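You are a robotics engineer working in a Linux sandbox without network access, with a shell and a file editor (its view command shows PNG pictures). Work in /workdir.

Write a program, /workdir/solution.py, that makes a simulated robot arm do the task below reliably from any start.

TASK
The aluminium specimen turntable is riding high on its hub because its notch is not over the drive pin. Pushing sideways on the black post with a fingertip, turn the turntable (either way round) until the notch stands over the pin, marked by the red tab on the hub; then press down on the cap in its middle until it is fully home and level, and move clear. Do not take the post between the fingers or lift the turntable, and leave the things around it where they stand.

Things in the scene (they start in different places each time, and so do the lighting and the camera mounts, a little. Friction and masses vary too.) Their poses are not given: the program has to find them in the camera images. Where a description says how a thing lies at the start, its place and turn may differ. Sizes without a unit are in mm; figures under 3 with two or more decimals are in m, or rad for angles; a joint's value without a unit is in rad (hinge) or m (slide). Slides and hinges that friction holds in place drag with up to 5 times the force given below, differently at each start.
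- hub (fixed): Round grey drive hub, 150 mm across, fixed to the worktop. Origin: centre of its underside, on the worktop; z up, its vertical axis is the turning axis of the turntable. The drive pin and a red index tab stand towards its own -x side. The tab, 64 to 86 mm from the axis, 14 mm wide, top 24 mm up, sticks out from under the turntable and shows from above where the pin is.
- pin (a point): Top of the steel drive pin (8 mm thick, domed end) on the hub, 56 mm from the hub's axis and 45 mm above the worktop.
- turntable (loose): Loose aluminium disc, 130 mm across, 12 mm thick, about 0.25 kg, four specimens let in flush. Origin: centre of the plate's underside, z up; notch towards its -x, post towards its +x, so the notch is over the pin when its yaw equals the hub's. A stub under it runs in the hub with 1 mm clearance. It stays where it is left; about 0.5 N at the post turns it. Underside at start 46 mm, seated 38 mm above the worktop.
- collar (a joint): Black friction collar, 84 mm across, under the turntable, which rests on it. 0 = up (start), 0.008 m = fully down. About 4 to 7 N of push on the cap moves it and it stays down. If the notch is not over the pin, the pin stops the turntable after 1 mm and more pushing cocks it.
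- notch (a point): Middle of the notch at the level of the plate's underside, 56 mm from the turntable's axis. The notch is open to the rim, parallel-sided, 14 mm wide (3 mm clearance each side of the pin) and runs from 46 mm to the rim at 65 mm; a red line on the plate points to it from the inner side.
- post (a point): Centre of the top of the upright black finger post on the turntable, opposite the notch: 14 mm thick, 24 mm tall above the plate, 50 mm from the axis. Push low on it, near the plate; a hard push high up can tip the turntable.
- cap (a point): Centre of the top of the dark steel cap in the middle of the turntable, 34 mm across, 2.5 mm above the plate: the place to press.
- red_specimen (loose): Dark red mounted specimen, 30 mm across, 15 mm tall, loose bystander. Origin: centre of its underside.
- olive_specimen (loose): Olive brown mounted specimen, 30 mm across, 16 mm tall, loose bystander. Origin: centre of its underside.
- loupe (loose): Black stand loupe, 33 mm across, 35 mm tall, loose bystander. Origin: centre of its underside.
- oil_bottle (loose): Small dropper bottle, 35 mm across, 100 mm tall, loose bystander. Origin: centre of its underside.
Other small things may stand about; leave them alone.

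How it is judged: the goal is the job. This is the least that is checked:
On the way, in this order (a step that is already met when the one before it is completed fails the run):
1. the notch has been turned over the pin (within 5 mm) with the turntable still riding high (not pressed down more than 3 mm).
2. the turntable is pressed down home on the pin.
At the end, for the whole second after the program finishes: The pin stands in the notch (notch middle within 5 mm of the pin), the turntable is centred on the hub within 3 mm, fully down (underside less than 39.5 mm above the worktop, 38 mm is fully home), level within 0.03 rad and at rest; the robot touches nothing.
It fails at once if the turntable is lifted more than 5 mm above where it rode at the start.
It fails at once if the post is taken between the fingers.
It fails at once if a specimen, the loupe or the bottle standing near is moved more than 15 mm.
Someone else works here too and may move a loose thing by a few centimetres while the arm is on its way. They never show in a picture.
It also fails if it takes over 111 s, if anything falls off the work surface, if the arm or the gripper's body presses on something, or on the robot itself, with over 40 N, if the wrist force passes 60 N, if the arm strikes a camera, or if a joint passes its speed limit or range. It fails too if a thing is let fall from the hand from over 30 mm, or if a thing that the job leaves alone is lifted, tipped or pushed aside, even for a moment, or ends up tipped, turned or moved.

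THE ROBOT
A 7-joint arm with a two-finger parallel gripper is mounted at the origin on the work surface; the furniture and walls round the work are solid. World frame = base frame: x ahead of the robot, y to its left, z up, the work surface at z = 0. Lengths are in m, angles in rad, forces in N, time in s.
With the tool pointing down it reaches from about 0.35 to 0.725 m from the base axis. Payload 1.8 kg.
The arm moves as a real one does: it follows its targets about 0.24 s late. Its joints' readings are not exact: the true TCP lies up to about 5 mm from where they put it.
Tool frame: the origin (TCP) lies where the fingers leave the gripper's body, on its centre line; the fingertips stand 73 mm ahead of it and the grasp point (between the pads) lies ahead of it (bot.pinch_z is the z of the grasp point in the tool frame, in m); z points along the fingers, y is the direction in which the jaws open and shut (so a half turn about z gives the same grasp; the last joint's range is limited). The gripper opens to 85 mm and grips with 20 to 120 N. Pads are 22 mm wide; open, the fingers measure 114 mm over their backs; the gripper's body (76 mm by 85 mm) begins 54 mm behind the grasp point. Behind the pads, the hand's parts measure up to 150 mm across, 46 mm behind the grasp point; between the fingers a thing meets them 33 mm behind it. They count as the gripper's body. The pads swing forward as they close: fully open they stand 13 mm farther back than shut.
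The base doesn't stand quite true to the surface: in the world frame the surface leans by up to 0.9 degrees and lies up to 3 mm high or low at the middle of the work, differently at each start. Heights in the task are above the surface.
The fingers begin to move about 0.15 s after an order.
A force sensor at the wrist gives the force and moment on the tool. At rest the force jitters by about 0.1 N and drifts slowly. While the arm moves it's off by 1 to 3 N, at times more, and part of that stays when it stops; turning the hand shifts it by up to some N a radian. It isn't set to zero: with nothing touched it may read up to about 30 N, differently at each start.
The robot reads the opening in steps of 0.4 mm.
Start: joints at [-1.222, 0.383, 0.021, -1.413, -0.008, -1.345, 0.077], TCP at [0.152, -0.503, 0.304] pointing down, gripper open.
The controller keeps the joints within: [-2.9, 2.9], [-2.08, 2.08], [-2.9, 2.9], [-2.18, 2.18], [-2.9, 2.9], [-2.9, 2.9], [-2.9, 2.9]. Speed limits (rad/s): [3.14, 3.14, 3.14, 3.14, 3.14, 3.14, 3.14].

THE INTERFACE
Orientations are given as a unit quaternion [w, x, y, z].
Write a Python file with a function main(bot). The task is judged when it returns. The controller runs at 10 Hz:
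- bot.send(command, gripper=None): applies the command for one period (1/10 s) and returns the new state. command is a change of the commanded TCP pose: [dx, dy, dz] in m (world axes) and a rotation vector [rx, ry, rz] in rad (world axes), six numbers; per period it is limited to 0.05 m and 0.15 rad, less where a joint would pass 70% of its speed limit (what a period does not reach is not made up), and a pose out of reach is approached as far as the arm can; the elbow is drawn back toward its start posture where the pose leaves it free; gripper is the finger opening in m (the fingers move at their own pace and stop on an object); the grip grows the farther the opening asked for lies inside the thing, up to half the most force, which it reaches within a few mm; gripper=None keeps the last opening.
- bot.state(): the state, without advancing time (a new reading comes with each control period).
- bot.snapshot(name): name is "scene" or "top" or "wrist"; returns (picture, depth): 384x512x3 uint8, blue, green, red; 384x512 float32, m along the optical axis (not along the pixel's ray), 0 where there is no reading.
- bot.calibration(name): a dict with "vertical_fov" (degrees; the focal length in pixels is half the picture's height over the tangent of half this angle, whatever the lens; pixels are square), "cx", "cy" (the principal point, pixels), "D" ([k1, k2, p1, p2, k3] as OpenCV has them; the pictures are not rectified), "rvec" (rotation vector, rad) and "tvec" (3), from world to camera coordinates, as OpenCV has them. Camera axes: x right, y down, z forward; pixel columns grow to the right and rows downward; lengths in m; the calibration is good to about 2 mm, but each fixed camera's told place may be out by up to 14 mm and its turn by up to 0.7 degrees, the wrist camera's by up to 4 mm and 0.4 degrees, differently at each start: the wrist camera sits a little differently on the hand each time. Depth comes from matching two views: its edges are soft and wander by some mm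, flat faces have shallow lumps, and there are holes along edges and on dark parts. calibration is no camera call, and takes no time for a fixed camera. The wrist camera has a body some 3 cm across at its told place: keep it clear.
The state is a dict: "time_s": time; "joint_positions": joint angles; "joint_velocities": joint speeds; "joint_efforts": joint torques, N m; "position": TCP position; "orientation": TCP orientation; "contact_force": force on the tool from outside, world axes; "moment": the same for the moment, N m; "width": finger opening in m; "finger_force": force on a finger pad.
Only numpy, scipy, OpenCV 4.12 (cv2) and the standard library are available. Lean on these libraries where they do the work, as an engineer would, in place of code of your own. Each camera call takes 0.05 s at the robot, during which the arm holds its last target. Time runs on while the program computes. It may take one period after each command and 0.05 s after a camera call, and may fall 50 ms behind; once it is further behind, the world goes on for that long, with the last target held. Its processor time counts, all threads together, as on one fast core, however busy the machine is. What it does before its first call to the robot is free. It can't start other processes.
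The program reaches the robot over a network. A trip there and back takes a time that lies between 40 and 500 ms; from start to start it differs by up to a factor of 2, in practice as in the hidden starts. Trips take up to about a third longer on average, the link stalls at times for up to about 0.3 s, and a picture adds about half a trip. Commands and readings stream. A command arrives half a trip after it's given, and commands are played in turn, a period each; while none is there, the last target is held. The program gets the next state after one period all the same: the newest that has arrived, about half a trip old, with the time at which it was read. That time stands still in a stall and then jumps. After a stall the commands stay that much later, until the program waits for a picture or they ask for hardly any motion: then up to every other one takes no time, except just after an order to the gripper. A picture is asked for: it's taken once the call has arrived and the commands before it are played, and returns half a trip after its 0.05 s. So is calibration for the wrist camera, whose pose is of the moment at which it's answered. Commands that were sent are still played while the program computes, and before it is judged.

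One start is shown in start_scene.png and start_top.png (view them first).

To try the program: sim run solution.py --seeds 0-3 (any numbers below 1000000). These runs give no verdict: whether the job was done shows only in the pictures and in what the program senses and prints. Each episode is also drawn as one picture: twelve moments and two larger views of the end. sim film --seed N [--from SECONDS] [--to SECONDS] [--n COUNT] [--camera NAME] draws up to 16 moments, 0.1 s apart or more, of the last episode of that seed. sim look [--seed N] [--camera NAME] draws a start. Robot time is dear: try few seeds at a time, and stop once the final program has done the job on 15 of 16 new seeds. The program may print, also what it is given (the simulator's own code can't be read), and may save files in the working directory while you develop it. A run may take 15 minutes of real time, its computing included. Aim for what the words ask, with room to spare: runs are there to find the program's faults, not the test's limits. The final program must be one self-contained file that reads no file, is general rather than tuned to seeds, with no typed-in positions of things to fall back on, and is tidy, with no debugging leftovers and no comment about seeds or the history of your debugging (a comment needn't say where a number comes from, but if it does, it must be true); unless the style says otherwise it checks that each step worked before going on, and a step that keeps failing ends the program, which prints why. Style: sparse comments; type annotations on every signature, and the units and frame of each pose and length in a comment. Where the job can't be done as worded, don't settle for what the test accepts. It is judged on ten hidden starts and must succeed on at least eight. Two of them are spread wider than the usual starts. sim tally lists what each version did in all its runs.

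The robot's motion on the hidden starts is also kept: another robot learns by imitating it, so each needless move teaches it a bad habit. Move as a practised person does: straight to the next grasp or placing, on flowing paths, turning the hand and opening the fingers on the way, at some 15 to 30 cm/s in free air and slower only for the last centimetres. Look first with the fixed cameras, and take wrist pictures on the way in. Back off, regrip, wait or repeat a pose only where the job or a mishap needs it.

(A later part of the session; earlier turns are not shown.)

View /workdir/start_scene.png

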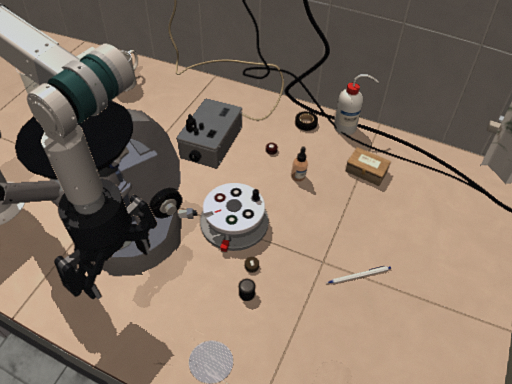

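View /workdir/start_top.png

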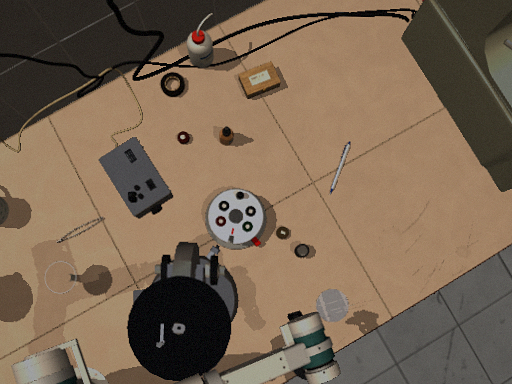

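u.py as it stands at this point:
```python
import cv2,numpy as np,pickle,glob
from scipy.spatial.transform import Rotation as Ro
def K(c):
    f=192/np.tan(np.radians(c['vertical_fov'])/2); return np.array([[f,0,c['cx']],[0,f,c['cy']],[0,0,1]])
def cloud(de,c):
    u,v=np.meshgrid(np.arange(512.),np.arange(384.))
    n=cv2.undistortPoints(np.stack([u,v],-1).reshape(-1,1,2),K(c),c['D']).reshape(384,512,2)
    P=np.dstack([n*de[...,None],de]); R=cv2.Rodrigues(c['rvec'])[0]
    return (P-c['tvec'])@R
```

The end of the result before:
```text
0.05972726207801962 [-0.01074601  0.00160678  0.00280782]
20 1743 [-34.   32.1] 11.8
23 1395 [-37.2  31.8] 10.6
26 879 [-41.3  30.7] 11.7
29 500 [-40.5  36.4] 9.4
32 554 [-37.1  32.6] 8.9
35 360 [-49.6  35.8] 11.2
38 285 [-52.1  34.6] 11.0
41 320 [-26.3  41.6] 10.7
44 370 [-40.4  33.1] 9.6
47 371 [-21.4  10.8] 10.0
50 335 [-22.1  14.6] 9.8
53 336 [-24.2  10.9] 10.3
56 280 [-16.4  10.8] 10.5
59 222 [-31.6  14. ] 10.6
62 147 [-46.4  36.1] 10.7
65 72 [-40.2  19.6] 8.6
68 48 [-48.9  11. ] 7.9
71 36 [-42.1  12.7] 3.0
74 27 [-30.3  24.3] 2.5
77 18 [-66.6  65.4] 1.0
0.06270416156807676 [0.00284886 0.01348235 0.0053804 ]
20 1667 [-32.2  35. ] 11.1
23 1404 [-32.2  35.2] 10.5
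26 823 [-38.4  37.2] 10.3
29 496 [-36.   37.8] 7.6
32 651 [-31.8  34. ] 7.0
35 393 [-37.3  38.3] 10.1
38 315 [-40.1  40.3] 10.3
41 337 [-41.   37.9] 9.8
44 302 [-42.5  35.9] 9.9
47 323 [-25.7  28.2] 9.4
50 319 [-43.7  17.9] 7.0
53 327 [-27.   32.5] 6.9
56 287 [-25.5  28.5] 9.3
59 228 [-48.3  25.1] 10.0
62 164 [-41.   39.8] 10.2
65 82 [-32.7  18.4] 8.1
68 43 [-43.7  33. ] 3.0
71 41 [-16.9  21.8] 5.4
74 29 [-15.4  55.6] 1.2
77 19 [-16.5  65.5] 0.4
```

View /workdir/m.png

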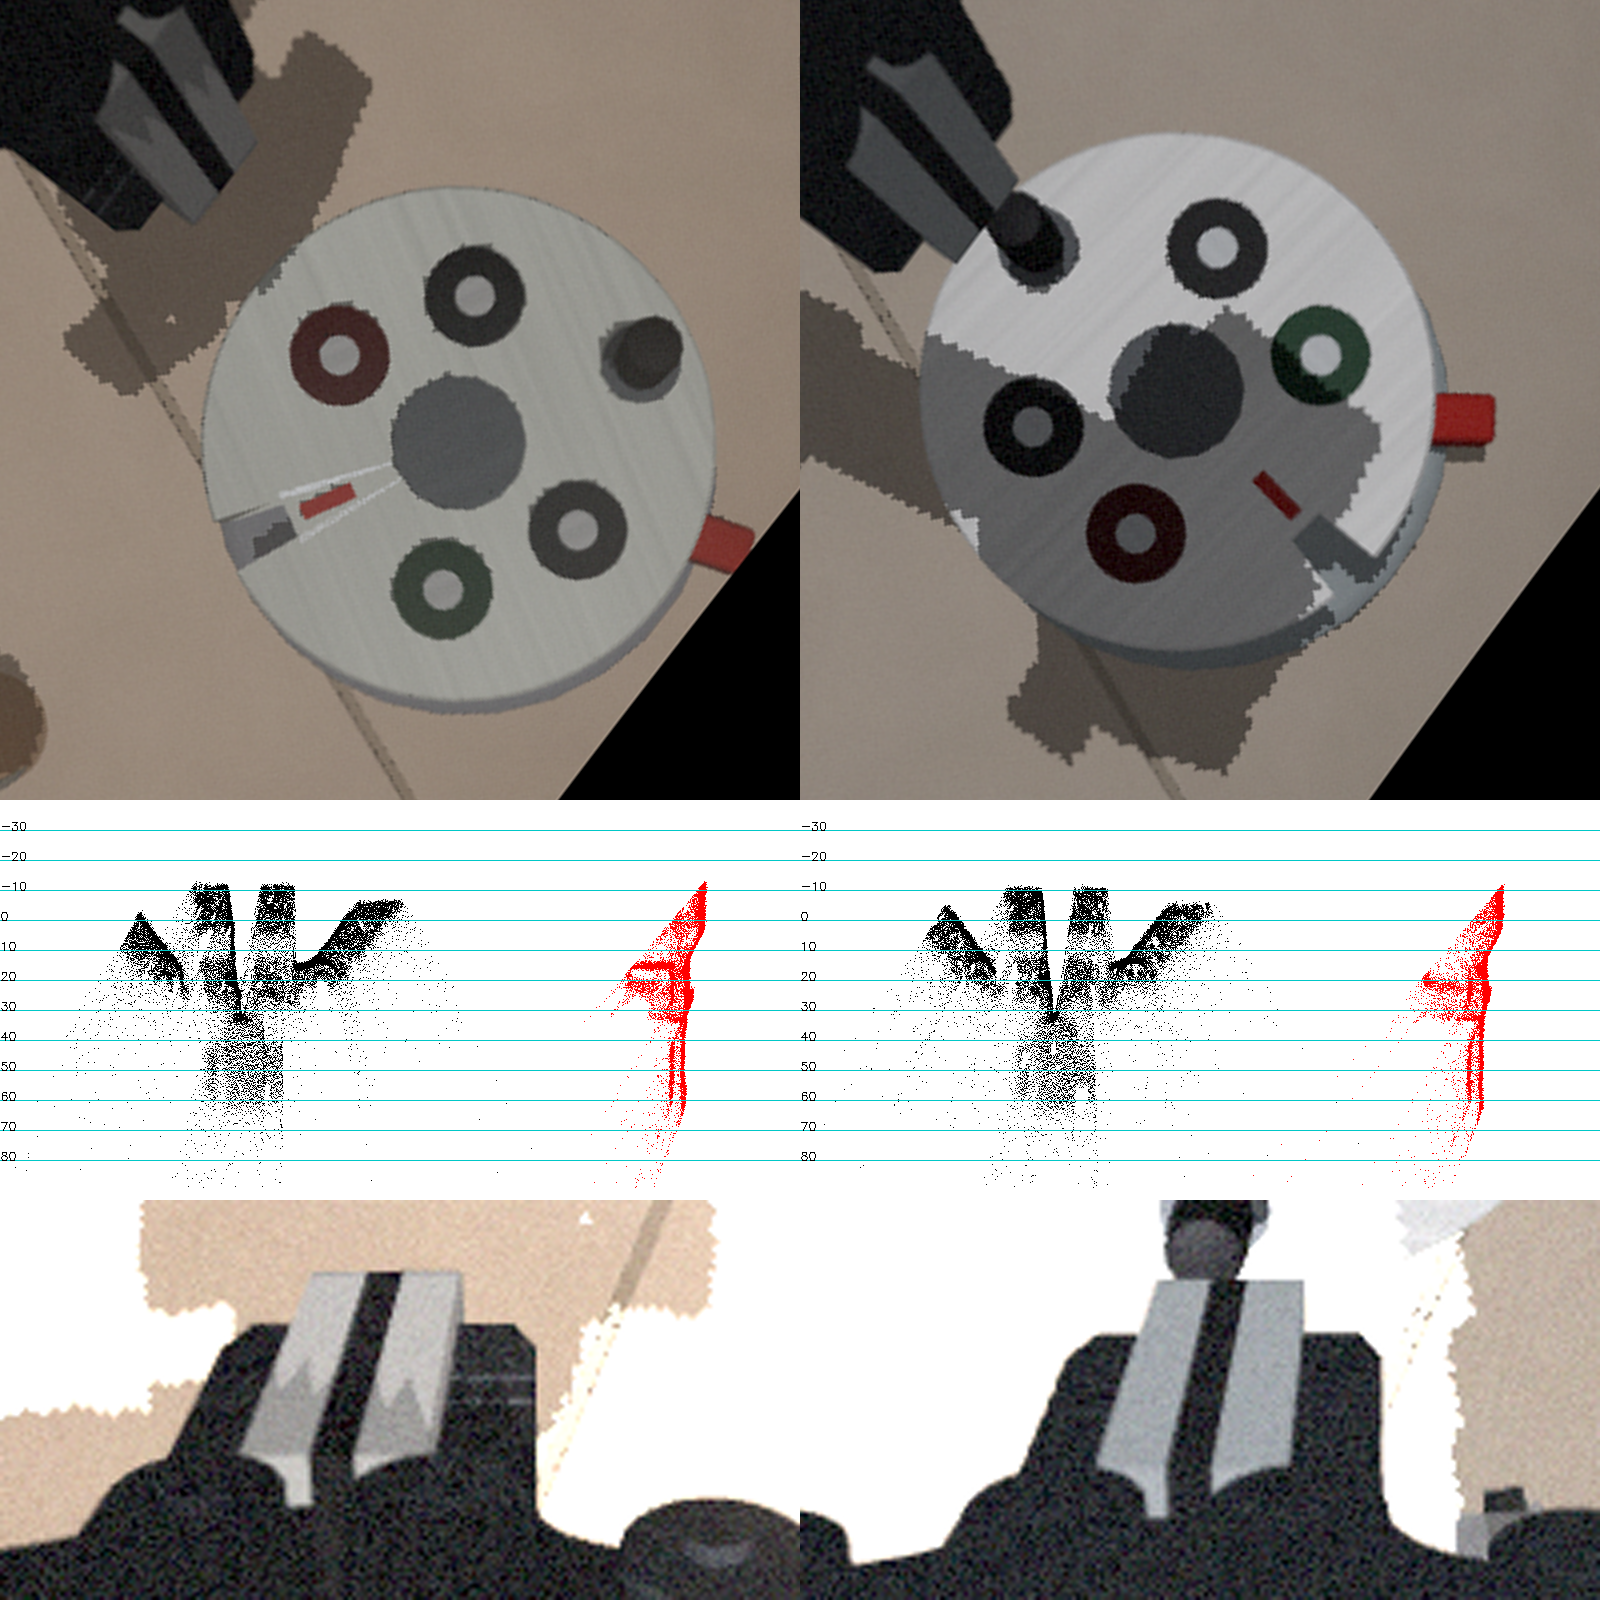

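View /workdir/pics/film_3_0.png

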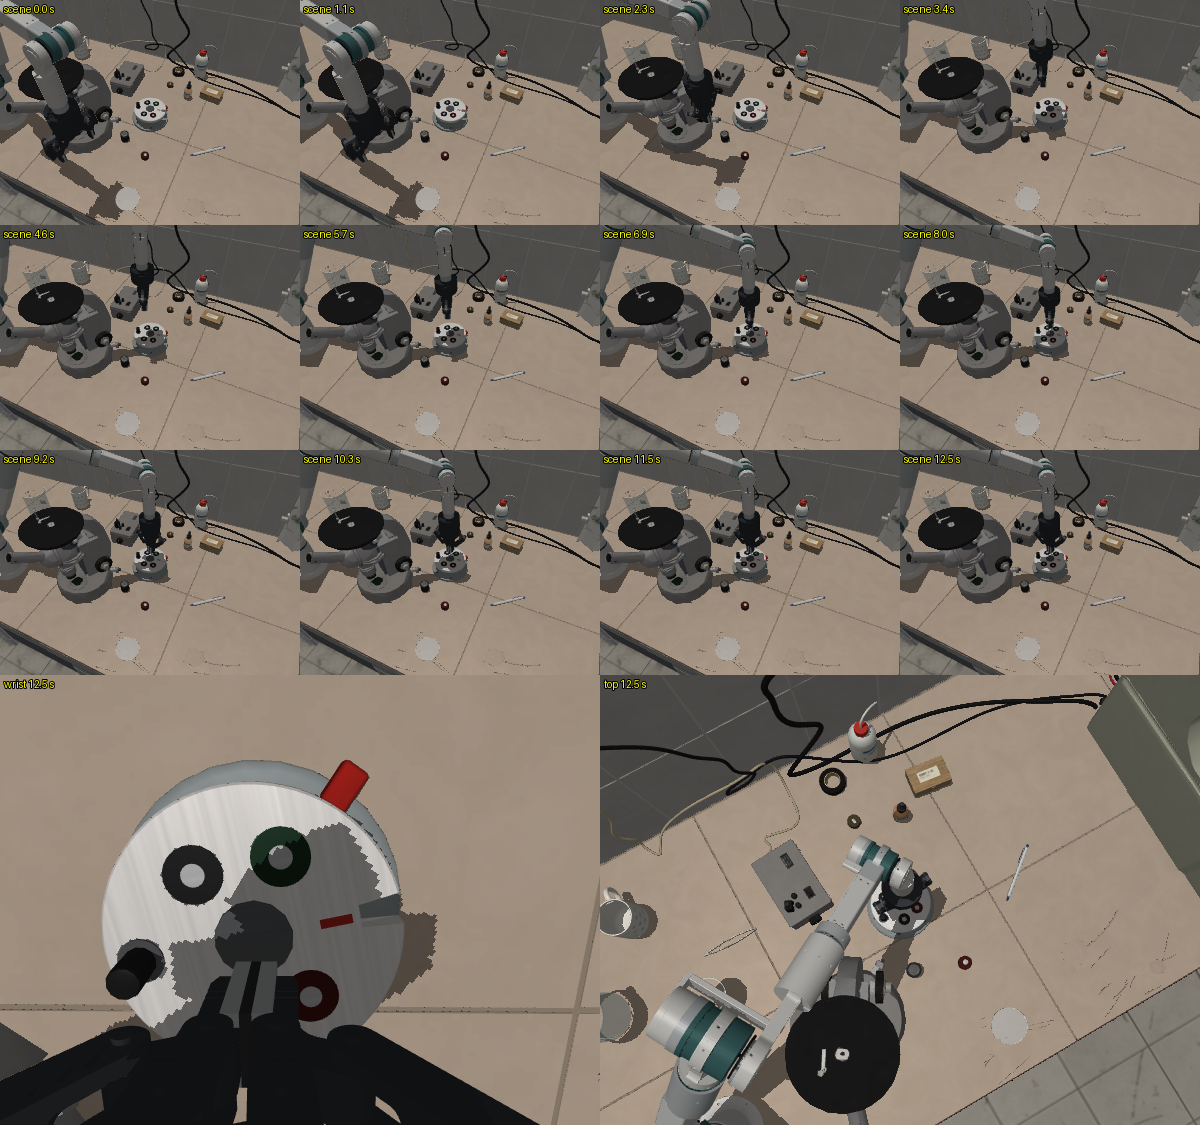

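```bash
cd /workdir; rm pics/look_*; for s in $(seq 7 46); do sim look --seed $s --camera top; done > l.txt; python3 -c "
from u import *
fs=[l.split()[-1] for l in open('l.txt')]
ims=[cv2.putText(cv2.imread(f)[90:310,140:360].copy(),str(7+i),(3,15),0,.6,(255,255,255),2) for i,f in enumerate(fs)]
cv2.imwrite('m.png',np.vstack([np.hstack(ims[i:i+8]) for i in range(0,40,8)]))
d=pickle.load(open(sorted(glob.glob('e_*.pkl'))[1],'rb'))
vs=[]
for n in ['top','scene1']:
    im,de,c=d[n]; P=cloud(de,c)[de>0]; H=np.zeros((75,75))
    i=((0.5-P[:,0])/0.004).astype(int); j=((-.15-P[:,1])/0.004).astype(int)
    ok=(i>=0)&(i<75)&(j>=0)&(j<75); np.maximum.at(H,(i[ok],j[ok]),P[ok,2])
    v=cv2.resize(cv2.applyColorMap(np.clip(H/0.35*255,0,255).astype('u1'),cv2.COLORMAP_JET),None,fx=10,fy=10,interpolation=0)
    for i in range(2,75,5):
        for j in range(2,75,5): cv2.putText(v,'%d'%(H[i,j]*1e3),(j*10-8,i*10+8),0,.4,(255,255,255))
    vs.append(v)
cv2.imwrite('n.png',np.hstack(vs))
"
```

View /workdir/m.png

View /workdir/n.png

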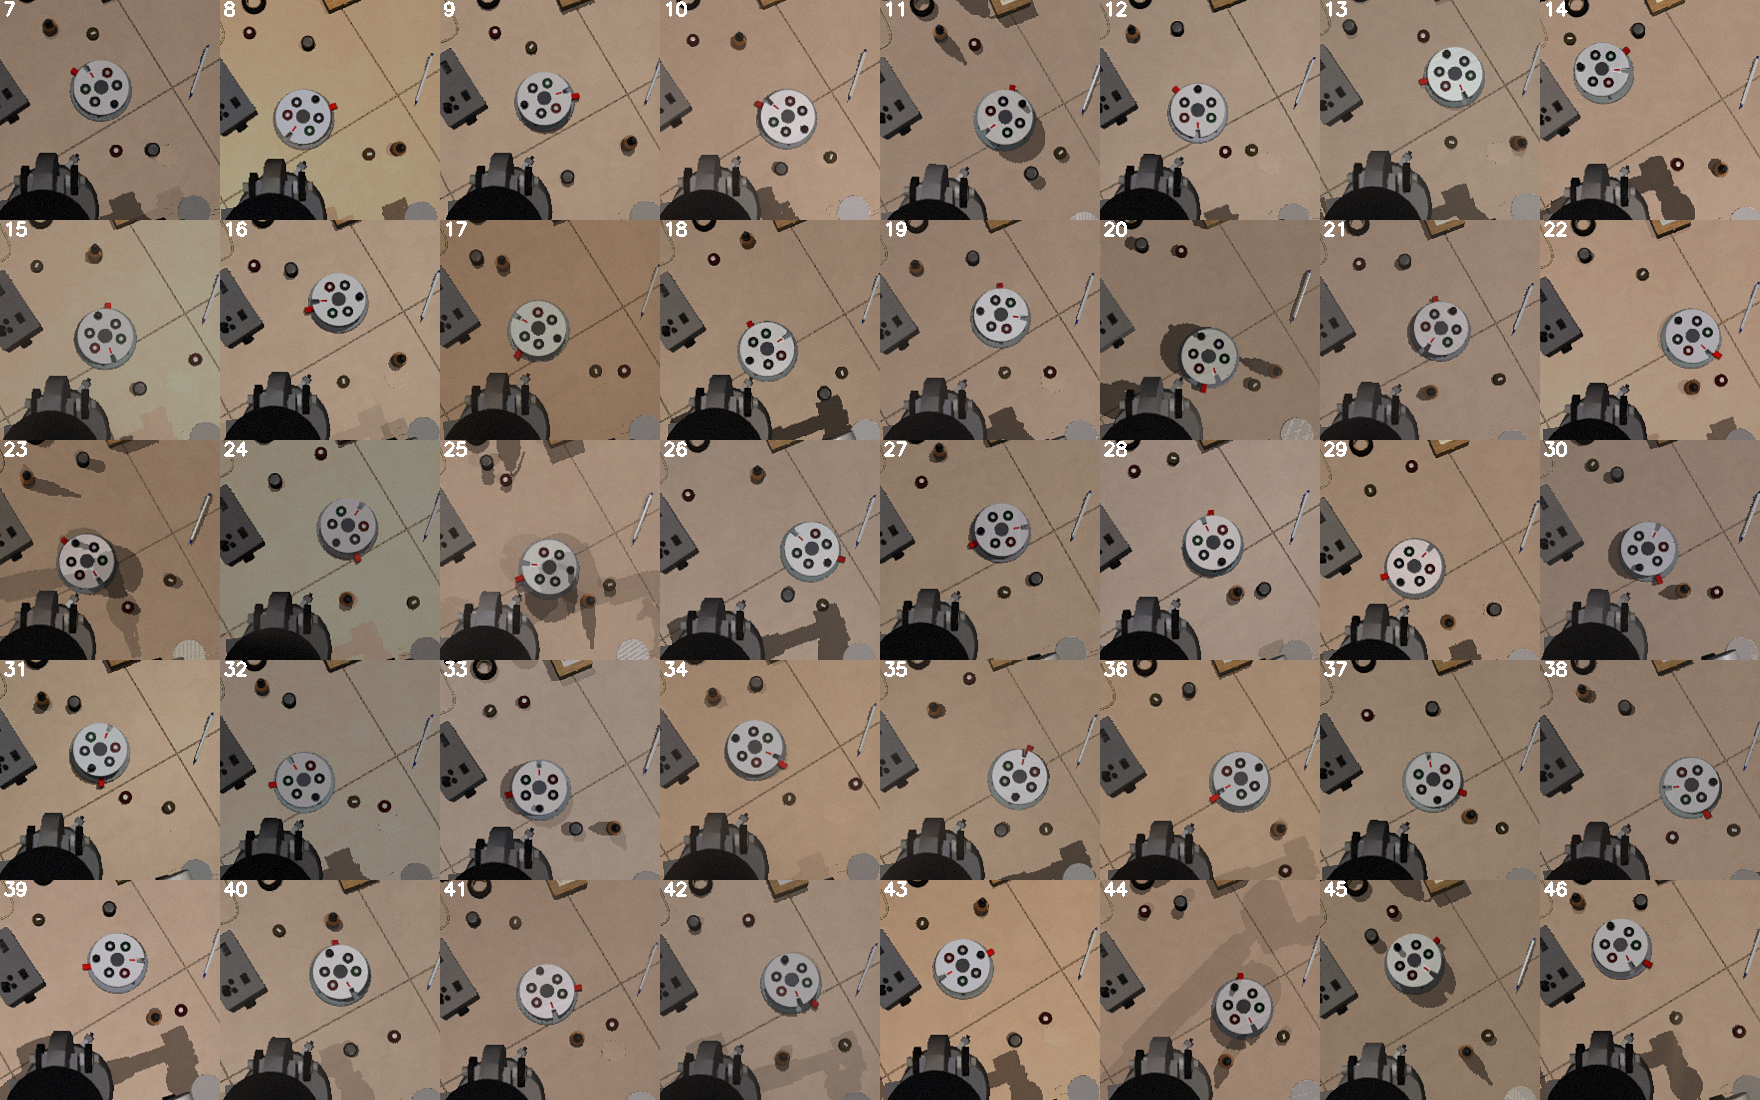

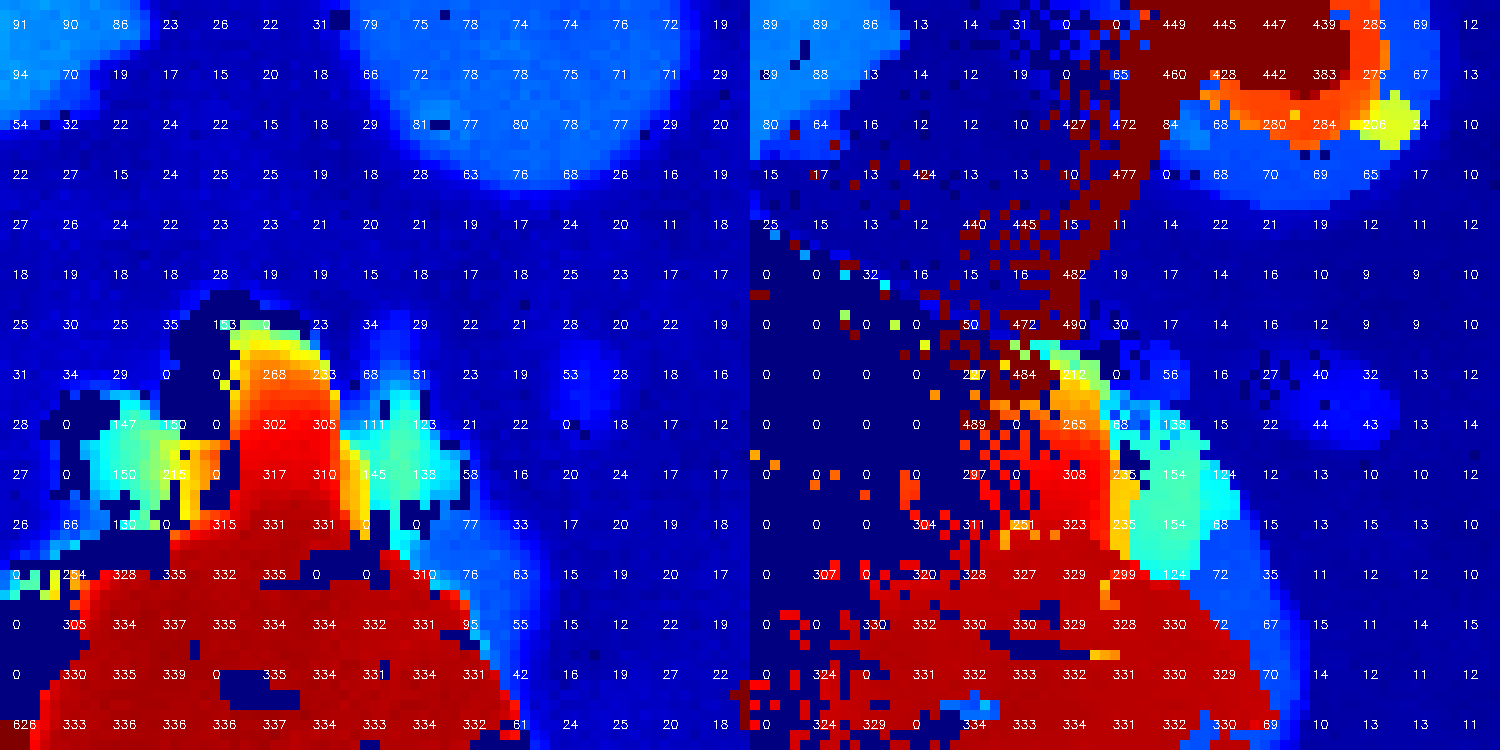

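```bash
cd /workdir; cat > solution.py <<'E'
"""Turn the specimen turntable until its notch is over the drive pin, then press it home.

Lengths are in m, angles in rad, forces in N, and poses in the world frame unless noted.
A hand pose is [x, y, z, yaw]: the middle of the shut fingertips and the heading of the tool's
x axis (the camera's side), with the fingers pointing down.
"""
from dataclasses import dataclass, replace
from typing import Any, Optional

import cv2
import numpy as np
from scipy.ndimage import convolve1d, gaussian_filter1d, map_coordinates
from scipy.optimize import least_squares
from scipy.spatial import cKDTree
from scipy.spatial.transform import Rotation

Array = np.ndarray

# Turntable frame (m): origin in the middle of the plate's top face, x towards the post, z up.
PLATE_HIGH = 0.058  # m, top face above the worktop at the start
TRAVEL = 0.008  # m, down to the seat
CAP_RADIUS, CAP_HEIGHT = 0.017, 0.0025
POST_RADIUS, POST_HEIGHT = 0.050, 0.024  # from the axis; above the plate
RING_OUTER, RING_INNER = 0.0125, 0.005  # radii of the inlaid specimens
RINGS = [0.037 * np.array([np.cos(a), np.sin(a)]) for a in np.radians([60, 120, -120, -60])]
RED_RING, GREEN_RING = RINGS[1], RINGS[2]
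TAB_HEIGHT, TAB_WIDTH = 0.024, 0.014  # m, top above the worktop; width

# Tool frame (m).
TIP = 0.073  # fingertips ahead of the TCP
HAND_OUTLINE = [  # (lowest height above the fingertips, [(x, y, radius), ...])
    (0.040, [(0.0, -0.035, 0.020), (0.0, 0.035, 0.020)]),
    (0.055, [(0.0, -0.052, 0.020), (0.0, 0.052, 0.020), (0.0, 0.0, 0.046)]),
    (0.120, [(0.069, 0.016, 0.030), (0.0, 0.0, 0.050)]),
]

# Fingertip paths, in the turntable frame (m, rad about its axis).
PUSH_RADIUS, PUSH_HEIGHT = 0.052, 0.006
TOUCH_LAG = np.radians(23.5)  # fingertip behind the post when they touch
LANDING_GAP = np.radians(10.0)
STOP_SHORT = np.radians(8.0)  # left over for the last, measured stroke
ALIGNED = np.radians(1.6)
VIEW_HEIGHT, HOVER_HEIGHT = 0.150, 0.012

PERIOD = 0.1  # s
FAST, PUSH, SLOW = 0.28, 0.09, 0.04  # m/s
TURN_RATE = 1.2  # rad/s
MAX_TWIST = np.radians(145.0)  # hand yaw from the direction pointing away from the base
DEADLINE = 80.0  # s, no new attempt after this
UP = np.array([0.0, 0.0, 1.0])


class Failure(Exception):
    """A step that could not be completed."""


def wrap(angle: Any) -> Any:
    return (angle + np.pi) % (2 * np.pi) - np.pi


def heading(angle: Any) -> Array:
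    """Horizontal unit vectors at the given angles."""
    return np.stack([np.cos(angle), np.sin(angle), np.zeros_like(angle)], axis=-1)


def azimuth(vector: Array) -> float:
    return float(np.arctan2(vector[1], vector[0]))


def tool_rotation(state: dict) -> Rotation:
    return Rotation.from_quat(np.roll(state["orientation"], -1))


@dataclass
class Disc:
    """The turntable and the tab of its hub."""
    centre: Array  # m, middle of the plate's top face
    tilt: Array  # rotation matrix from the levelled frame of the worktop to the world
    yaw: float = 0.0  # rad, direction of the post
    tab: float = 0.0  # rad, direction of the tab

    def at(self, offset: Array) -> Array:
        """World points from offsets (m) to the centre, in the levelled frame."""
        return self.centre + offset @ self.tilt.T

    @property
    def remaining(self) -> float:
        """The shortest turn (rad, anticlockwise) that brings the notch over the pin."""
        return float(wrap(self.tab + np.pi - self.yaw))


class View:
    """One picture with its depth, and the camera's pose (camera to world; m)."""

    def __init__(self, shot: tuple, lens: dict, rotation: Rotation, position: Array) -> None:
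        self.image, self.depth = shot[0].astype(np.float32), shot[1]
        self.rotation, self.position = rotation.as_matrix(), position
        rows, cols = self.depth.shape
        self.focal = rows / 2 / np.tan(np.radians(lens["vertical_fov"]) / 2)
        self.matrix = np.array([[self.focal, 0, lens["cx"]], [0, self.focal, lens["cy"]], [0, 0, 1]])
        self.distortion = np.asarray(lens["D"], float)
        v, u = 3 * np.array(np.nonzero(self.depth[::3, ::3] > 0))
        rays = cv2.undistortPoints(np.c_[u, v].astype(float)[:, None], self.matrix, self.distortion)[:, 0]
        self.cloud = (np.c_[rays, np.ones(len(u))] * self.depth[v, u, None]) @ self.rotation.T + position
        self.free = np.ones((rows, cols), np.float32)  # 0 where the hand is in the way

    def sample(self, layer: Array, points: Array) -> Array:
        """Values of an image layer at a 2-D array of world points (m); 0 outside the picture."""
        local = (points - self.position) @ self.rotation
        xy = local[..., :2] / local[..., 2:]
        r2 = np.minimum((xy ** 2).sum(-1, keepdims=True), 1.0)
        k1, k2, _, _, k3 = self.distortion
        pixels = xy * (1 + r2 * (k1 + r2 * (k2 + r2 * k3))) * self.focal + self.matrix[:2, 2]
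        return cv2.remap(layer, pixels.astype(np.float32), None, cv2.INTER_LINEAR)


def camera_pose(lens: dict) -> tuple[Rotation, Array]:
    """Camera to world rotation, and the camera's position (m)."""
    rotation = Rotation.from_rotvec(np.ravel(lens["rvec"])).inv()
    return rotation, -rotation.apply(np.ravel(lens["tvec"]))


def fit_plane(points: Array, origin: Array, bands: tuple) -> tuple[Array, Array]:
    """The near-level plane of most points: its point (m) over `origin`, and its tilt matrix."""
    if len(points) < 100:
        raise Failure("too few depth readings to fit a surface")
    design = np.c_[points[:, :2] - origin[:2], np.ones(len(points))]
    plane = np.array([0.0, 0.0, np.median(points[:, 2])])
    for band in bands:
        near = np.abs(design @ plane - points[:, 2]) < band
        plane = np.linalg.lstsq(design[near], points[near, 2], rcond=None)[0]
    return np.r_[origin[:2], plane[2]], Rotation.from_rotvec([plane[1], -plane[0], 0.0]).as_matrix()


def fit_worktop(view: View, origin: Array) -> tuple[Array, Array]:
    low = view.cloud[np.abs(view.cloud[:, 2]) < 0.04]
    return fit_plane(low[np.linalg.norm(low[:, :2] - origin[:2], axis=1) > 0.09], origin, (0.015, 0.008, 0.004))


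def plate_points(view: View, disc: Disc, band: float) -> Array:
    """Depth points (m) on the plate, within `band` of its expected height."""
    local = (view.cloud - disc.centre) @ disc.tilt
    radius = np.hypot(local[:, 0], local[:, 1])
    points = view.cloud[(radius > 0.020) & (radius < 0.060) & (np.abs(local[:, 2]) < band)]
    if len(points) < 100:
        raise Failure("the turntable is not where it was expected")
    return points


def with_plate_height(view: View, disc: Disc) -> Disc:
    rise = np.median((plate_points(view, disc, 0.018) - disc.centre) @ disc.tilt[:, 2])
    return replace(disc, centre=disc.at(rise * UP))


def plate_pattern(yaw: float, step: float) -> Array:
    """Zero-mean template of the plate's darkness and redness, `step` m a pixel."""
    ticks = np.arange(-round(0.06 / step), round(0.06 / step) + 1) * step
    z = (ticks[None, :] + 1j * ticks[:, None]) * np.exp(-1j * yaw)

    def spot(centre: Any, radius: float) -> Array:
        return np.clip((radius - np.abs(z - complex(*centre))) / step + 0.5, 0, 1)

    def ring(centre: Array) -> Array:
        return spot(centre, RING_OUTER) - spot(centre, RING_INNER)

    dark = sum(map(ring, RINGS)) + 0.7 * spot((0, 0), CAP_RADIUS) + 0.7 * spot((POST_RADIUS, 0), 0.008)
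    red = ring(RED_RING) - ring(GREEN_RING) + ((np.abs(z.real + 0.034) < 0.007) & (np.abs(z.imag) < 0.002))
    pattern, inside = np.dstack([dark, 2 * red]), np.abs(z) < 0.06
    pattern = (pattern - pattern[inside].mean(0)) * inside[..., None]
    return (pattern / inside.sum()).astype(np.float32)


def match_plate(view: View, guess: Disc, reach: float, step: float, yaws: Array) -> Disc:
    """Best match of the plate's pattern within `reach` (m) of the guess, in the guess's plane."""
    count = round(reach / step) + round(0.06 / step)
    x, y = np.meshgrid(*2 * [np.arange(-count, count + 1) * step])
    points = guess.at(np.dstack([x, y, np.zeros_like(x)]))
    image, seen = view.sample(view.image, points), view.sample(view.free, points) > 0.99
    grey = image.mean(2) * seen
    lit = cv2.morphologyEx(grey, cv2.MORPH_CLOSE, np.ones(2 * [round(0.019 / step) * 2 + 1], np.uint8))
    dark = np.where(seen, 1 - (grey + 10) / (lit + 10), 0.2)
    red = seen * np.clip((image[..., 2] - image[..., 1]) / (image[..., 2] + image[..., 1] + 20), -0.25, 0.25)
    features = np.dstack([dark, red]).astype(np.float32)
    scores = np.array([cv2.matchTemplate(features, plate_pattern(yaw, step), cv2.TM_CCORR) for yaw in yaws])
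    turn, row, col = np.unravel_index(scores.argmax(), scores.shape)
    margin = round(0.06 / step)
    match_plate.score = scores.max()
    if scores.max() < 0.015:
        raise Failure("the turntable is not in the picture")
    return replace(guess, centre=points[row + margin, col + margin], yaw=float(yaws[turn]))


def fit_plate(view: View, disc: Disc) -> Disc:
    """Refine the plate's place and yaw on the edges of its four inlaid specimens."""
    normals = np.tile(heading(np.linspace(0, 2 * np.pi, 40, endpoint=False)), (8, 1))
    centres = np.repeat([np.r_[c, 0.0] for c in RINGS for _ in range(2)], 40, axis=0)
    radii = np.repeat(4 * [RING_OUTER, RING_INNER], 40)
    brighter_outside = np.where(radii == RING_OUTER, 1.0, -1.0)
    grey = view.image.mean(2)
    for reach in (0.003, 0.0015):
        ticks = np.linspace(-reach, reach, 41)
        probes = centres[:, None] + normals[:, None] * (radii[:, None] + ticks)[..., None]
        points = disc.at(probes @ Rotation.from_rotvec(disc.yaw * UP).as_matrix().T)
        profiles = view.sample(grey, points)
        slopes = gaussian_filter1d(profiles, 0.0003 / (ticks[1] - ticks[0]), order=1) * brighter_outside[:, None]
        contrast = (profiles[:, -1] - profiles[:, 0]) * brighter_outside / (profiles.max(1) + 10)
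        good = (view.sample(view.free, points).min(1) > 0.99) & (contrast > 0.15)
        if good.sum() < 50:
            raise Failure("too little of the turntable is visible")
        edges = probes[np.arange(len(probes)), slopes.argmax(1)][good, :2]

        def misfit(p: Array) -> Array:
            model = Rotation.from_rotvec(p[2] * UP).apply(centres[good])[:, :2]
            return np.linalg.norm((edges - p[:2]) * (1 + p[3]) - model, axis=1) - radii[good]

        fit = least_squares(lambda p: 1e3 * misfit(p), np.zeros(4), loss="cauchy", f_scale=0.4, x_scale="jac")
        shift = Rotation.from_rotvec(disc.yaw * UP).apply(np.r_[fit.x[:2], 0.0])
        disc = replace(disc, centre=disc.at(shift), yaw=disc.yaw + fit.x[2])
    fit_plate.info = (good.sum(), np.mean(np.abs(fit.fun) < 0.6), fit.x[3], np.median(np.abs(fit.fun)))
    if np.mean(np.abs(fit.fun) < 0.6) < 0.6:
        raise Failure("the turntable's pattern does not fit the picture")
    return disc


def find_tab(view: View, disc: Disc) -> float:
    """Direction (rad) of the red tab from the centre of the turntable, which rides high."""
    angles, radii = np.radians(np.arange(0, 360, 0.1)), np.linspace(0.078, 0.083, 6)
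    points = disc.at(heading(angles) * radii[:, None, None] + (TAB_HEIGHT - PLATE_HIGH) * UP)
    blue, green, red = np.moveaxis(view.sample(view.image, points), -1, 0)
    redness = ((red - 2 * green + blue) / (red + green + blue + 60)).mean(0)
    redness -= np.median(redness)
    peak = int(convolve1d(redness, np.ones(100), mode="wrap").argmax())
    window = np.arange(peak - 110, peak + 111)
    profile = redness.take(window, mode="wrap")
    level = np.median(profile[80:141])
    inside = np.radians(0.1 * window[profile > level / 2])
    find_tab.info = (level, np.ptp(inside) * radii.mean())
    seen = view.sample(view.free, points).take(window[40:-40], axis=1, mode="wrap").min() > 0.99
    if level < 0.08 or not seen or abs(np.ptp(inside) * radii.mean() - TAB_WIDTH) > 0.005:
        raise Failure("the red tab is not in the picture")
    middle = (inside[0] + inside[-1]) / 2
    # The side of the tab that faces the camera shows as extra width.
    aside = (view.position - disc.centre) @ heading(middle + np.pi / 2)
    extra = np.clip(np.ptp(inside) * radii.mean() - TAB_WIDTH, 0, TAB_HEIGHT * abs(aside) / view.position[2])
    return float(middle - np.sign(aside) * extra / 2 / radii.mean())


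def survey(view: View) -> tuple[Disc, Array]:
    """The turntable and the points (m) of tall things near it, from the top camera."""
    axis = view.rotation[:, 2]
    floor, tilt = fit_worktop(view, view.position - axis * view.position[2] / axis[2])
    disc = match_plate(view, Disc(floor + PLATE_HIGH * UP, tilt), 0.33, 0.003, np.radians(np.arange(0, 360, 12)))
    disc = match_plate(view, disc, 0.006, 0.0015, disc.yaw + np.radians(np.arange(-12, 13, 3)))
    disc.tab = find_tab(view, disc)
    centre = np.r_[disc.centre[:2], PLATE_HIGH]
    points = (view.cloud - disc.centre) @ tilt
    tall = points[(np.hypot(points[:, 0], points[:, 1]) < 0.22) & (points[:, 2] > 0.04) & (points[:, 2] < 0.3)]
    return replace(disc, centre=centre, tilt=np.eye(3)), tall  # `tall` is relative to the centre


def measure(view: View, guess: Disc) -> Disc:
    """The turntable and the tab, from a wrist picture of the whole plate."""
    floor, tilt = fit_worktop(view, guess.centre)
    disc = with_plate_height(view, Disc(floor + PLATE_HIGH * UP, tilt))
    disc = match_plate(view, disc, 0.05, 0.0015, np.radians(np.arange(0, 360, 5)))
    disc = fit_plate(view, with_plate_height(view, disc))
    return replace(disc, tab=find_tab(view, disc))


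def track(view: View, guess: Disc) -> Disc:
    """The turntable near its expected pose, from a close wrist picture."""
    disc = with_plate_height(view, guess)
    return fit_plate(view, match_plate(view, disc, 0.008, 0.001, guess.yaw + np.radians(np.arange(-20, 21, 2))))


class Arm:
    """Streams hand poses to the robot and takes wrist pictures."""

    def __init__(self, bot: Any) -> None:
        self.bot = bot
        self.lens = bot.calibration("wrist")
        rotation, position = camera_pose(self.lens)
        state = bot.state()
        to_tool = tool_rotation(state).inv()
        self.mount = to_tool * rotation, to_tool.apply(position - state["position"])  # camera to tool; m
        self.adopt_reading()

    def adopt_reading(self) -> None:
        """Take the resting arm's reading as its commanded pose."""
        state = self.bot.state()
        self.tcp, self.rotation = np.array(state["position"]), tool_rotation(state)
        self.pose = self.reading()

    def reading(self) -> Array:
        """The measured hand pose."""
        state = self.bot.state()
        rotation, outward = tool_rotation(state), azimuth(state["position"])
        yaw = outward + wrap(azimuth(rotation.apply([1.0, 0.0, 0.0])) - outward)
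        return np.r_[state["position"] + rotation.apply(TIP * UP), yaw]

    def step(self, pose: Array) -> dict:
        """Command a hand pose for one period, with the fingers shut."""
        tcp, rotation = pose[:3] + TIP * UP, Rotation.from_euler("xz", [np.pi, pose[3]])
        state = self.bot.send(np.r_[tcp - self.tcp, (rotation * self.rotation.inv()).as_rotvec()], 0.0)
        self.tcp, self.rotation, self.pose = tcp, rotation, pose.copy()
        return state

    def follow(self, *legs: tuple[Array, float]) -> None:
        """Run through legs of (hand poses, speed in m/s) as one smooth movement."""
        poses = np.vstack([self.pose, *(leg for leg, _ in legs)])
        speeds = np.concatenate([np.full(len(np.atleast_2d(leg)), speed) for leg, speed in legs])
        moves = np.diff(poses, axis=0)
        spans = np.maximum(np.linalg.norm(moves[:, :3], axis=1) / speeds, np.abs(moves[:, 3]) / TURN_RATE)
        times = np.r_[0.0, np.cumsum(spans + 1e-6)]
        ticks = np.arange(-1, np.ceil(times[-1] / PERIOD) + 3) * PERIOD
        samples = np.stack([np.interp(ticks, times, column) for column in poses.T], axis=1)
        for pose in convolve1d(samples, np.array([1, 2, 3, 2, 1]) / 9, axis=0, mode="nearest"):
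            self.step(pose)

    def look(self) -> View:
        """A wrist picture, once the arm has caught up with its target."""
        for _ in range(3):
            self.step(self.pose)
        shot = self.bot.snapshot("wrist")
        state = self.bot.state()
        tool = tool_rotation(state)
        view = View(shot, self.lens, tool * self.mount[0], state["position"] + tool.apply(self.mount[1]))
        ahead = view.depth * np.cos(np.radians(25.0))
        hand = ((view.depth > 0) & (view.depth < 0.125)).astype(np.uint8)
        hand = cv2.morphologyEx(hand, cv2.MORPH_OPEN, np.ones((3, 3), np.uint8))
        hand[:len(hand) // 2] = 0
        view.free = 1.0 - cv2.dilate(np.maximum.accumulate(hand), np.ones((9, 9), np.uint8)).astype(np.float32)
        return view


def curve(start: Array, via: Array, end: Array) -> Array:
    """Hand poses on the quadratic Bezier curve that is drawn towards `via`."""
    s = np.linspace(0, 1, 21)[1:, None]
    return (1 - s) ** 2 * start + 2 * s * (1 - s) * via + s ** 2 * end


@dataclass
class Plan:
    """A push round the axis. The hand's yaw changes evenly with the fingertip's angle."""
    sense: float  # +1 anticlockwise, -1 clockwise
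    angles: tuple[float, float]  # rad, of the fingertip where it lands and where it ends
    yaws: tuple[float, float]  # rad, of the hand at these two places

    def poses(self, disc: Disc, angles: Array) -> Array:
        share = np.clip((angles - self.angles[0]) / (self.angles[1] - self.angles[0]), 0, 1)
        tips = disc.at(PUSH_RADIUS * heading(angles) + PUSH_HEIGHT * UP)
        return np.c_[tips, self.yaws[0] + share * (self.yaws[1] - self.yaws[0])]


def plan_push(disc: Disc, tall: Array, yaw_now: Optional[float]) -> Plan:
    """The quickest push that keeps the hand clear of the `tall` points (m, from the disc's centre).

    The back of one finger faces the post, skewed by a limited angle, and the camera has the
    plate in view at the end.
    """
    outward = azimuth(disc.centre)
    yaw_now = outward if yaw_now is None else yaw_now
    skews = np.radians(np.arange(-50, 51, 10))
    plans = []
    for turn in (disc.remaining, disc.remaining - np.copysign(2 * np.pi, disc.remaining)):
        sense = np.copysign(1.0, turn)
        angles = (disc.yaw - sense * (TOUCH_LAG + LANDING_GAP), disc.yaw + turn - sense * TOUCH_LAG)
        for side, last_skews in ((np.pi, skews[:8]), (0.0, skews[-1:])):  # camera inside, or outside and ahead
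            for last in last_skews:
                end = outward + wrap(disc.yaw + turn + side + sense * last - outward)
                for first in skews:
                    start = end - turn + sense * (first - last)
                    if max(abs(start - outward), abs(end - outward)) <= MAX_TWIST:
                        plans.append(Plan(sense, angles, (start, end)))
    poses = np.array([plan.poses(disc, np.linspace(*plan.angles, 16)) for plan in plans])
    tips = (poses[..., 0] - disc.centre[0]) + 1j * (poses[..., 1] - disc.centre[1])
    clearance = np.full(len(plans), 0.03)
    for height, circles in HAND_OUTLINE:
        tree = cKDTree(tall[tall[:, 2] > height - 0.01, :2])
        for x, y, radius in circles:
            spots = tips + complex(x, -y) * np.exp(1j * poses[..., 3])
            gaps = tree.query(np.dstack([spots.real, spots.imag]), distance_upper_bound=0.1)[0]
            clearance = np.minimum(clearance, gaps.min(1) - radius)
    starts, ends = poses[:, 0, 3], poses[:, -1, 3]
    costs = (np.array([abs(plan.angles[1] - plan.angles[0]) for plan in plans])
             + 0.5 * np.abs(starts - yaw_now) + 0.6 * np.abs(ends - starts)
             + 0.1 * ((starts - outward) ** 2 + (ends - outward) ** 2)
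             + 6.0 * ((0.03 - clearance) / 0.03) ** 2)
    best = int(costs.argmin())
    plan_push.info = (clearance[best], np.degrees(np.array(plans[best].yaws) - outward), np.degrees(plans[best].angles))
    if clearance[best] < -0.01:
        raise Failure("there is no room for the hand beside the turntable")
    return plans[best]


def view_pose(disc: Disc, yaw: float) -> Array:
    """The hand pose from which the wrist camera sees the plate and the tab."""
    return np.r_[disc.centre + 0.018 * heading(disc.tab) - 0.025 * heading(yaw) + VIEW_HEIGHT * UP, yaw]


def approach(arm: Arm, disc: Disc, yaw: float) -> None:
    """Swing round the base to the viewing pose."""
    end = view_pose(disc, yaw)
    via = (arm.pose + end) / 2
    via[:3] += 0.08 * heading(azimuth(via))
    via[2] = max(arm.pose[2], end[2])
    arm.follow((curve(arm.pose, via, end), FAST))


def rise(arm: Arm, disc: Disc) -> None:
    """Lift the hand off the turntable to the viewing pose."""
    end = view_pose(disc, arm.pose[3])
    arm.follow((curve(arm.pose, np.r_[arm.pose[:2], end[2:]], end), FAST))


def inspect(arm: Arm, disc: Disc) -> Disc:
    """Measure the turntable from the viewing pose; look from higher up if that fails."""
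    for tries_left in (2, 1, 0):
        view = arm.look()
        arm.adopt_reading()
        try:
            return measure(view, disc)
        except Failure:
            if not tries_left:
                raise
            arm.follow((arm.pose + [0.0, 0.0, 0.04, 0.0], FAST))


def turn(arm: Arm, disc: Disc, plan: Plan) -> Disc:
    """Land behind the post, push it round, and end over the cap. Returns the turntable as seen there."""
    first, last = plan.angles
    angle = last - plan.sense * STOP_SHORT
    arc = plan.poses(disc, np.linspace(first, angle, 60))
    above = arc[0] + [0.0, 0.0, POST_HEIGHT + 0.01, 0.0]
    arm.follow((curve(arm.pose, np.r_[above[:2], (above[2] + arm.pose[2]) / 2, above[3]], above), FAST * 0.75),
               (arc[0] + [0.0, 0.0, 0.008, 0.0], PUSH), (arc[0], SLOW), (arc[1:], PUSH))
    seen = disc
    for _ in range(4):
        before = seen.yaw
        expected = angle + plan.sense * TOUCH_LAG
        seen = track(arm.look(), replace(disc, yaw=expected))
        left = plan.sense * seen.remaining
        print("left", np.degrees(left), "lag", np.degrees(wrap(seen.yaw - azimuth(arm.reading()[:3] - seen.centre))), fit_plate.info, (seen.centre-disc.centre)*1e3, (arm.reading()-arm.pose)*1e3)
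        if left < ALIGNED / 2:
            break
        arm.follow((plan.poses(disc, angle + plan.sense * np.linspace(0, left, 8)), SLOW / 2))
        angle += plan.sense * left
        if plan.sense * wrap(seen.yaw - before) > np.radians(1.0):  # the finger was already on the post
            break
    hover = np.r_[disc.at(HOVER_HEIGHT * UP), arm.pose[3]]
    via = np.r_[disc.at(0.8 * PUSH_RADIUS * heading(angle - plan.sense * 0.4) + HOVER_HEIGHT * UP), hover[3]]
    arm.step(arm.pose)
    arm.step(arm.pose)
    arm.follow((curve(arm.pose, via, hover), PUSH))
    view = arm.look()
    seen = track(view, replace(disc, yaw=disc.tab + np.pi))
    print("hover left", np.degrees(plan.sense * seen.remaining), fit_plate.info, (seen.centre-disc.centre)*1e3)
    try:
        print("direct", np.degrees(plan.sense * replace(seen, tab=find_tab(view, seen)).remaining), find_tab.info)
    except Failure as e:
        print(e)
    return seen


def press(arm: Arm, disc: Disc) -> None:
    zero = arm.bot.state()["contact_force"][2]
    cap = disc.centre[2] + CAP_HEIGHT
    arm.follow((np.r_[arm.pose[:2], cap + 0.003, arm.pose[3]], SLOW))
    for _ in range(70):
        force = arm.step(arm.pose - [0, 0, 0.0003, 0])["contact_force"][2] - zero
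        print("%.2f %.2f %.1f" % ((arm.pose[2] - cap) * 1e3, (arm.reading()[2] - cap) * 1e3, force), end=" | ")
        if force > 28:
            break


def main(bot: Any) -> None:
    try:
        lens = bot.calibration("top")
        disc, tall = survey(View(bot.snapshot("top"), lens, *camera_pose(lens)))
        print("top", disc.centre, np.degrees([disc.yaw, disc.tab]), match_plate.score, find_tab.info)
        arm = Arm(bot)
        approach(arm, disc, plan_push(disc, tall, None).yaws[0])
        disc = inspect(arm, disc)
        print("wrist", disc.centre, np.degrees([disc.yaw, disc.tab, disc.remaining]), match_plate.score, find_tab.info, fit_plate.info)
        plan = plan_push(disc, tall, arm.pose[3])
        print(plan_push.info)
        disc = turn(arm, disc, plan)
        if abs(disc.remaining) < ALIGNED:
            press(arm, disc)
        rise(arm, disc)
        arm.look()
    except Failure as failure:
        print(f"Stopped: {failure}.")
E
cat > tail.py <<'E'

_main=main
def main(bot):
    import pickle,time
    np.set_printoptions(precision=3,suppress=True,linewidth=200,legacy='1.25')
    L={'log':[],'shots':[],'cal':{}}
    class B:
        pinch_z=bot.pinch_z
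        def send(s,c,g=None):
            r=bot.send(c,g); L['log'].append((np.array(c),r)); return r
        def state(s): return bot.state()
        def snapshot(s,n):
            r=bot.snapshot(n); L['shots'].append((n,r,bot.state(),len(L['log']))); return r
        def calibration(s,n):
            r=bot.calibration(n); L['cal'][n]=(r,bot.state()); return r
    try: _main(B())
    finally:
        f='logs/r_%d.pkl'%(time.time()*1000); pickle.dump(L,open(f,'wb')); print('\n',f)
E
mkdir -p logs; cat > off.py <<'E'
from solution import *
import pickle,glob,time
np.set_printoptions(precision=3,suppress=True,linewidth=200,legacy='1.25')
for f in sorted(glob.glob('e_*.pkl')):
    d=pickle.load(open(f,'rb')); im,de,c=d['top']; t=time.process_time()
    disc,tall=survey(View((im,de),c,*camera_pose(c))); print(disc.centre,np.degrees([disc.yaw,disc.tab]),match_plate.score,find_tab.info,len(tall),time.process_time()-t)
    t=time.process_time(); plan_push(disc,tall,None); print(plan_push.info,time.process_time()-t)
    for k in ['w0','w1','w2']:
        im,de,c,s=d[k]; v=View((im,de),c,*camera_pose(c)); t=time.process_time()
        try:
            w=measure(v,disc); print(k,w.centre*1e3,np.degrees([w.yaw,w.tab,w.remaining]),match_plate.score,find_tab.info,fit_plate.info,time.process_time()-t)
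        except Failure as e: print(k,e,fit_plate.info,find_tab.info)
E
python3 off.py
```

```text
[ 0.505 -0.39   0.058] [ 24.   340.55] 0.12441473 (0.57047635, 0.011942415406771243) 15 0.30668482600000013
(0.03, array([-68.374, -31.824]), array([ -9.5 , 137.05])) 0.004101391999999926
w0 the red tab is not in the picture (320, 0.96875, 0.0012677862614735326, 0.0758237611564144) (0.23475656, 0.013066407445055593)
w1 [ 519.634 -400.992   58.666] [ 23.747 341.1   137.353] 0.08083688 (0.24504863, 0.013206906449841056) (274, 0.9343065693430657, 0.0002316085182060846, 0.08327899860437107) 0.1944131950000001
w2 [ 519.437 -401.477   61.024] [ 23.768 342.    138.232] 0.090428114 (0.21112545, 0.013206906449841129) (300, 0.9433333333333334, -0.00012516997838953162, 0.08071684203939242) 0.19368729399999984
[ 0.489 -0.359  0.058] [132.   356.35] 0.12589525 (0.5462171, 0.011661417397200032) 131 0.31201257999999976
(0.03, array([-1.757,  2.593]), array([ 98.5 , 152.85])) 0.004317681999999934
w0 [ 486.044 -355.667   62.544] [133.917 357.918  44.   ] 0.12051304 (0.37496164, 0.014049900478554337) (320, 0.996875, -0.001695278147990136, 0.10165088169545405) 0.17708600799999985
w1 [ 485.456 -356.288   62.455] [133.899 357.718  43.819] 0.10518437 (0.36679807, 0.015173892516838686) (313, 0.9936102236421726, -0.0026882826829982944, 0.08948122526860736) 0.19787105599999988
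w2 [ 486.536 -361.494   64.634] [133.627 358.75   45.123] 0.09703003 (0.3718543, 0.013909401473768873) (254, 0.9133858267716536, -0.0020631274704411475, 0.08575686120636987) 0.19194889399999981
```

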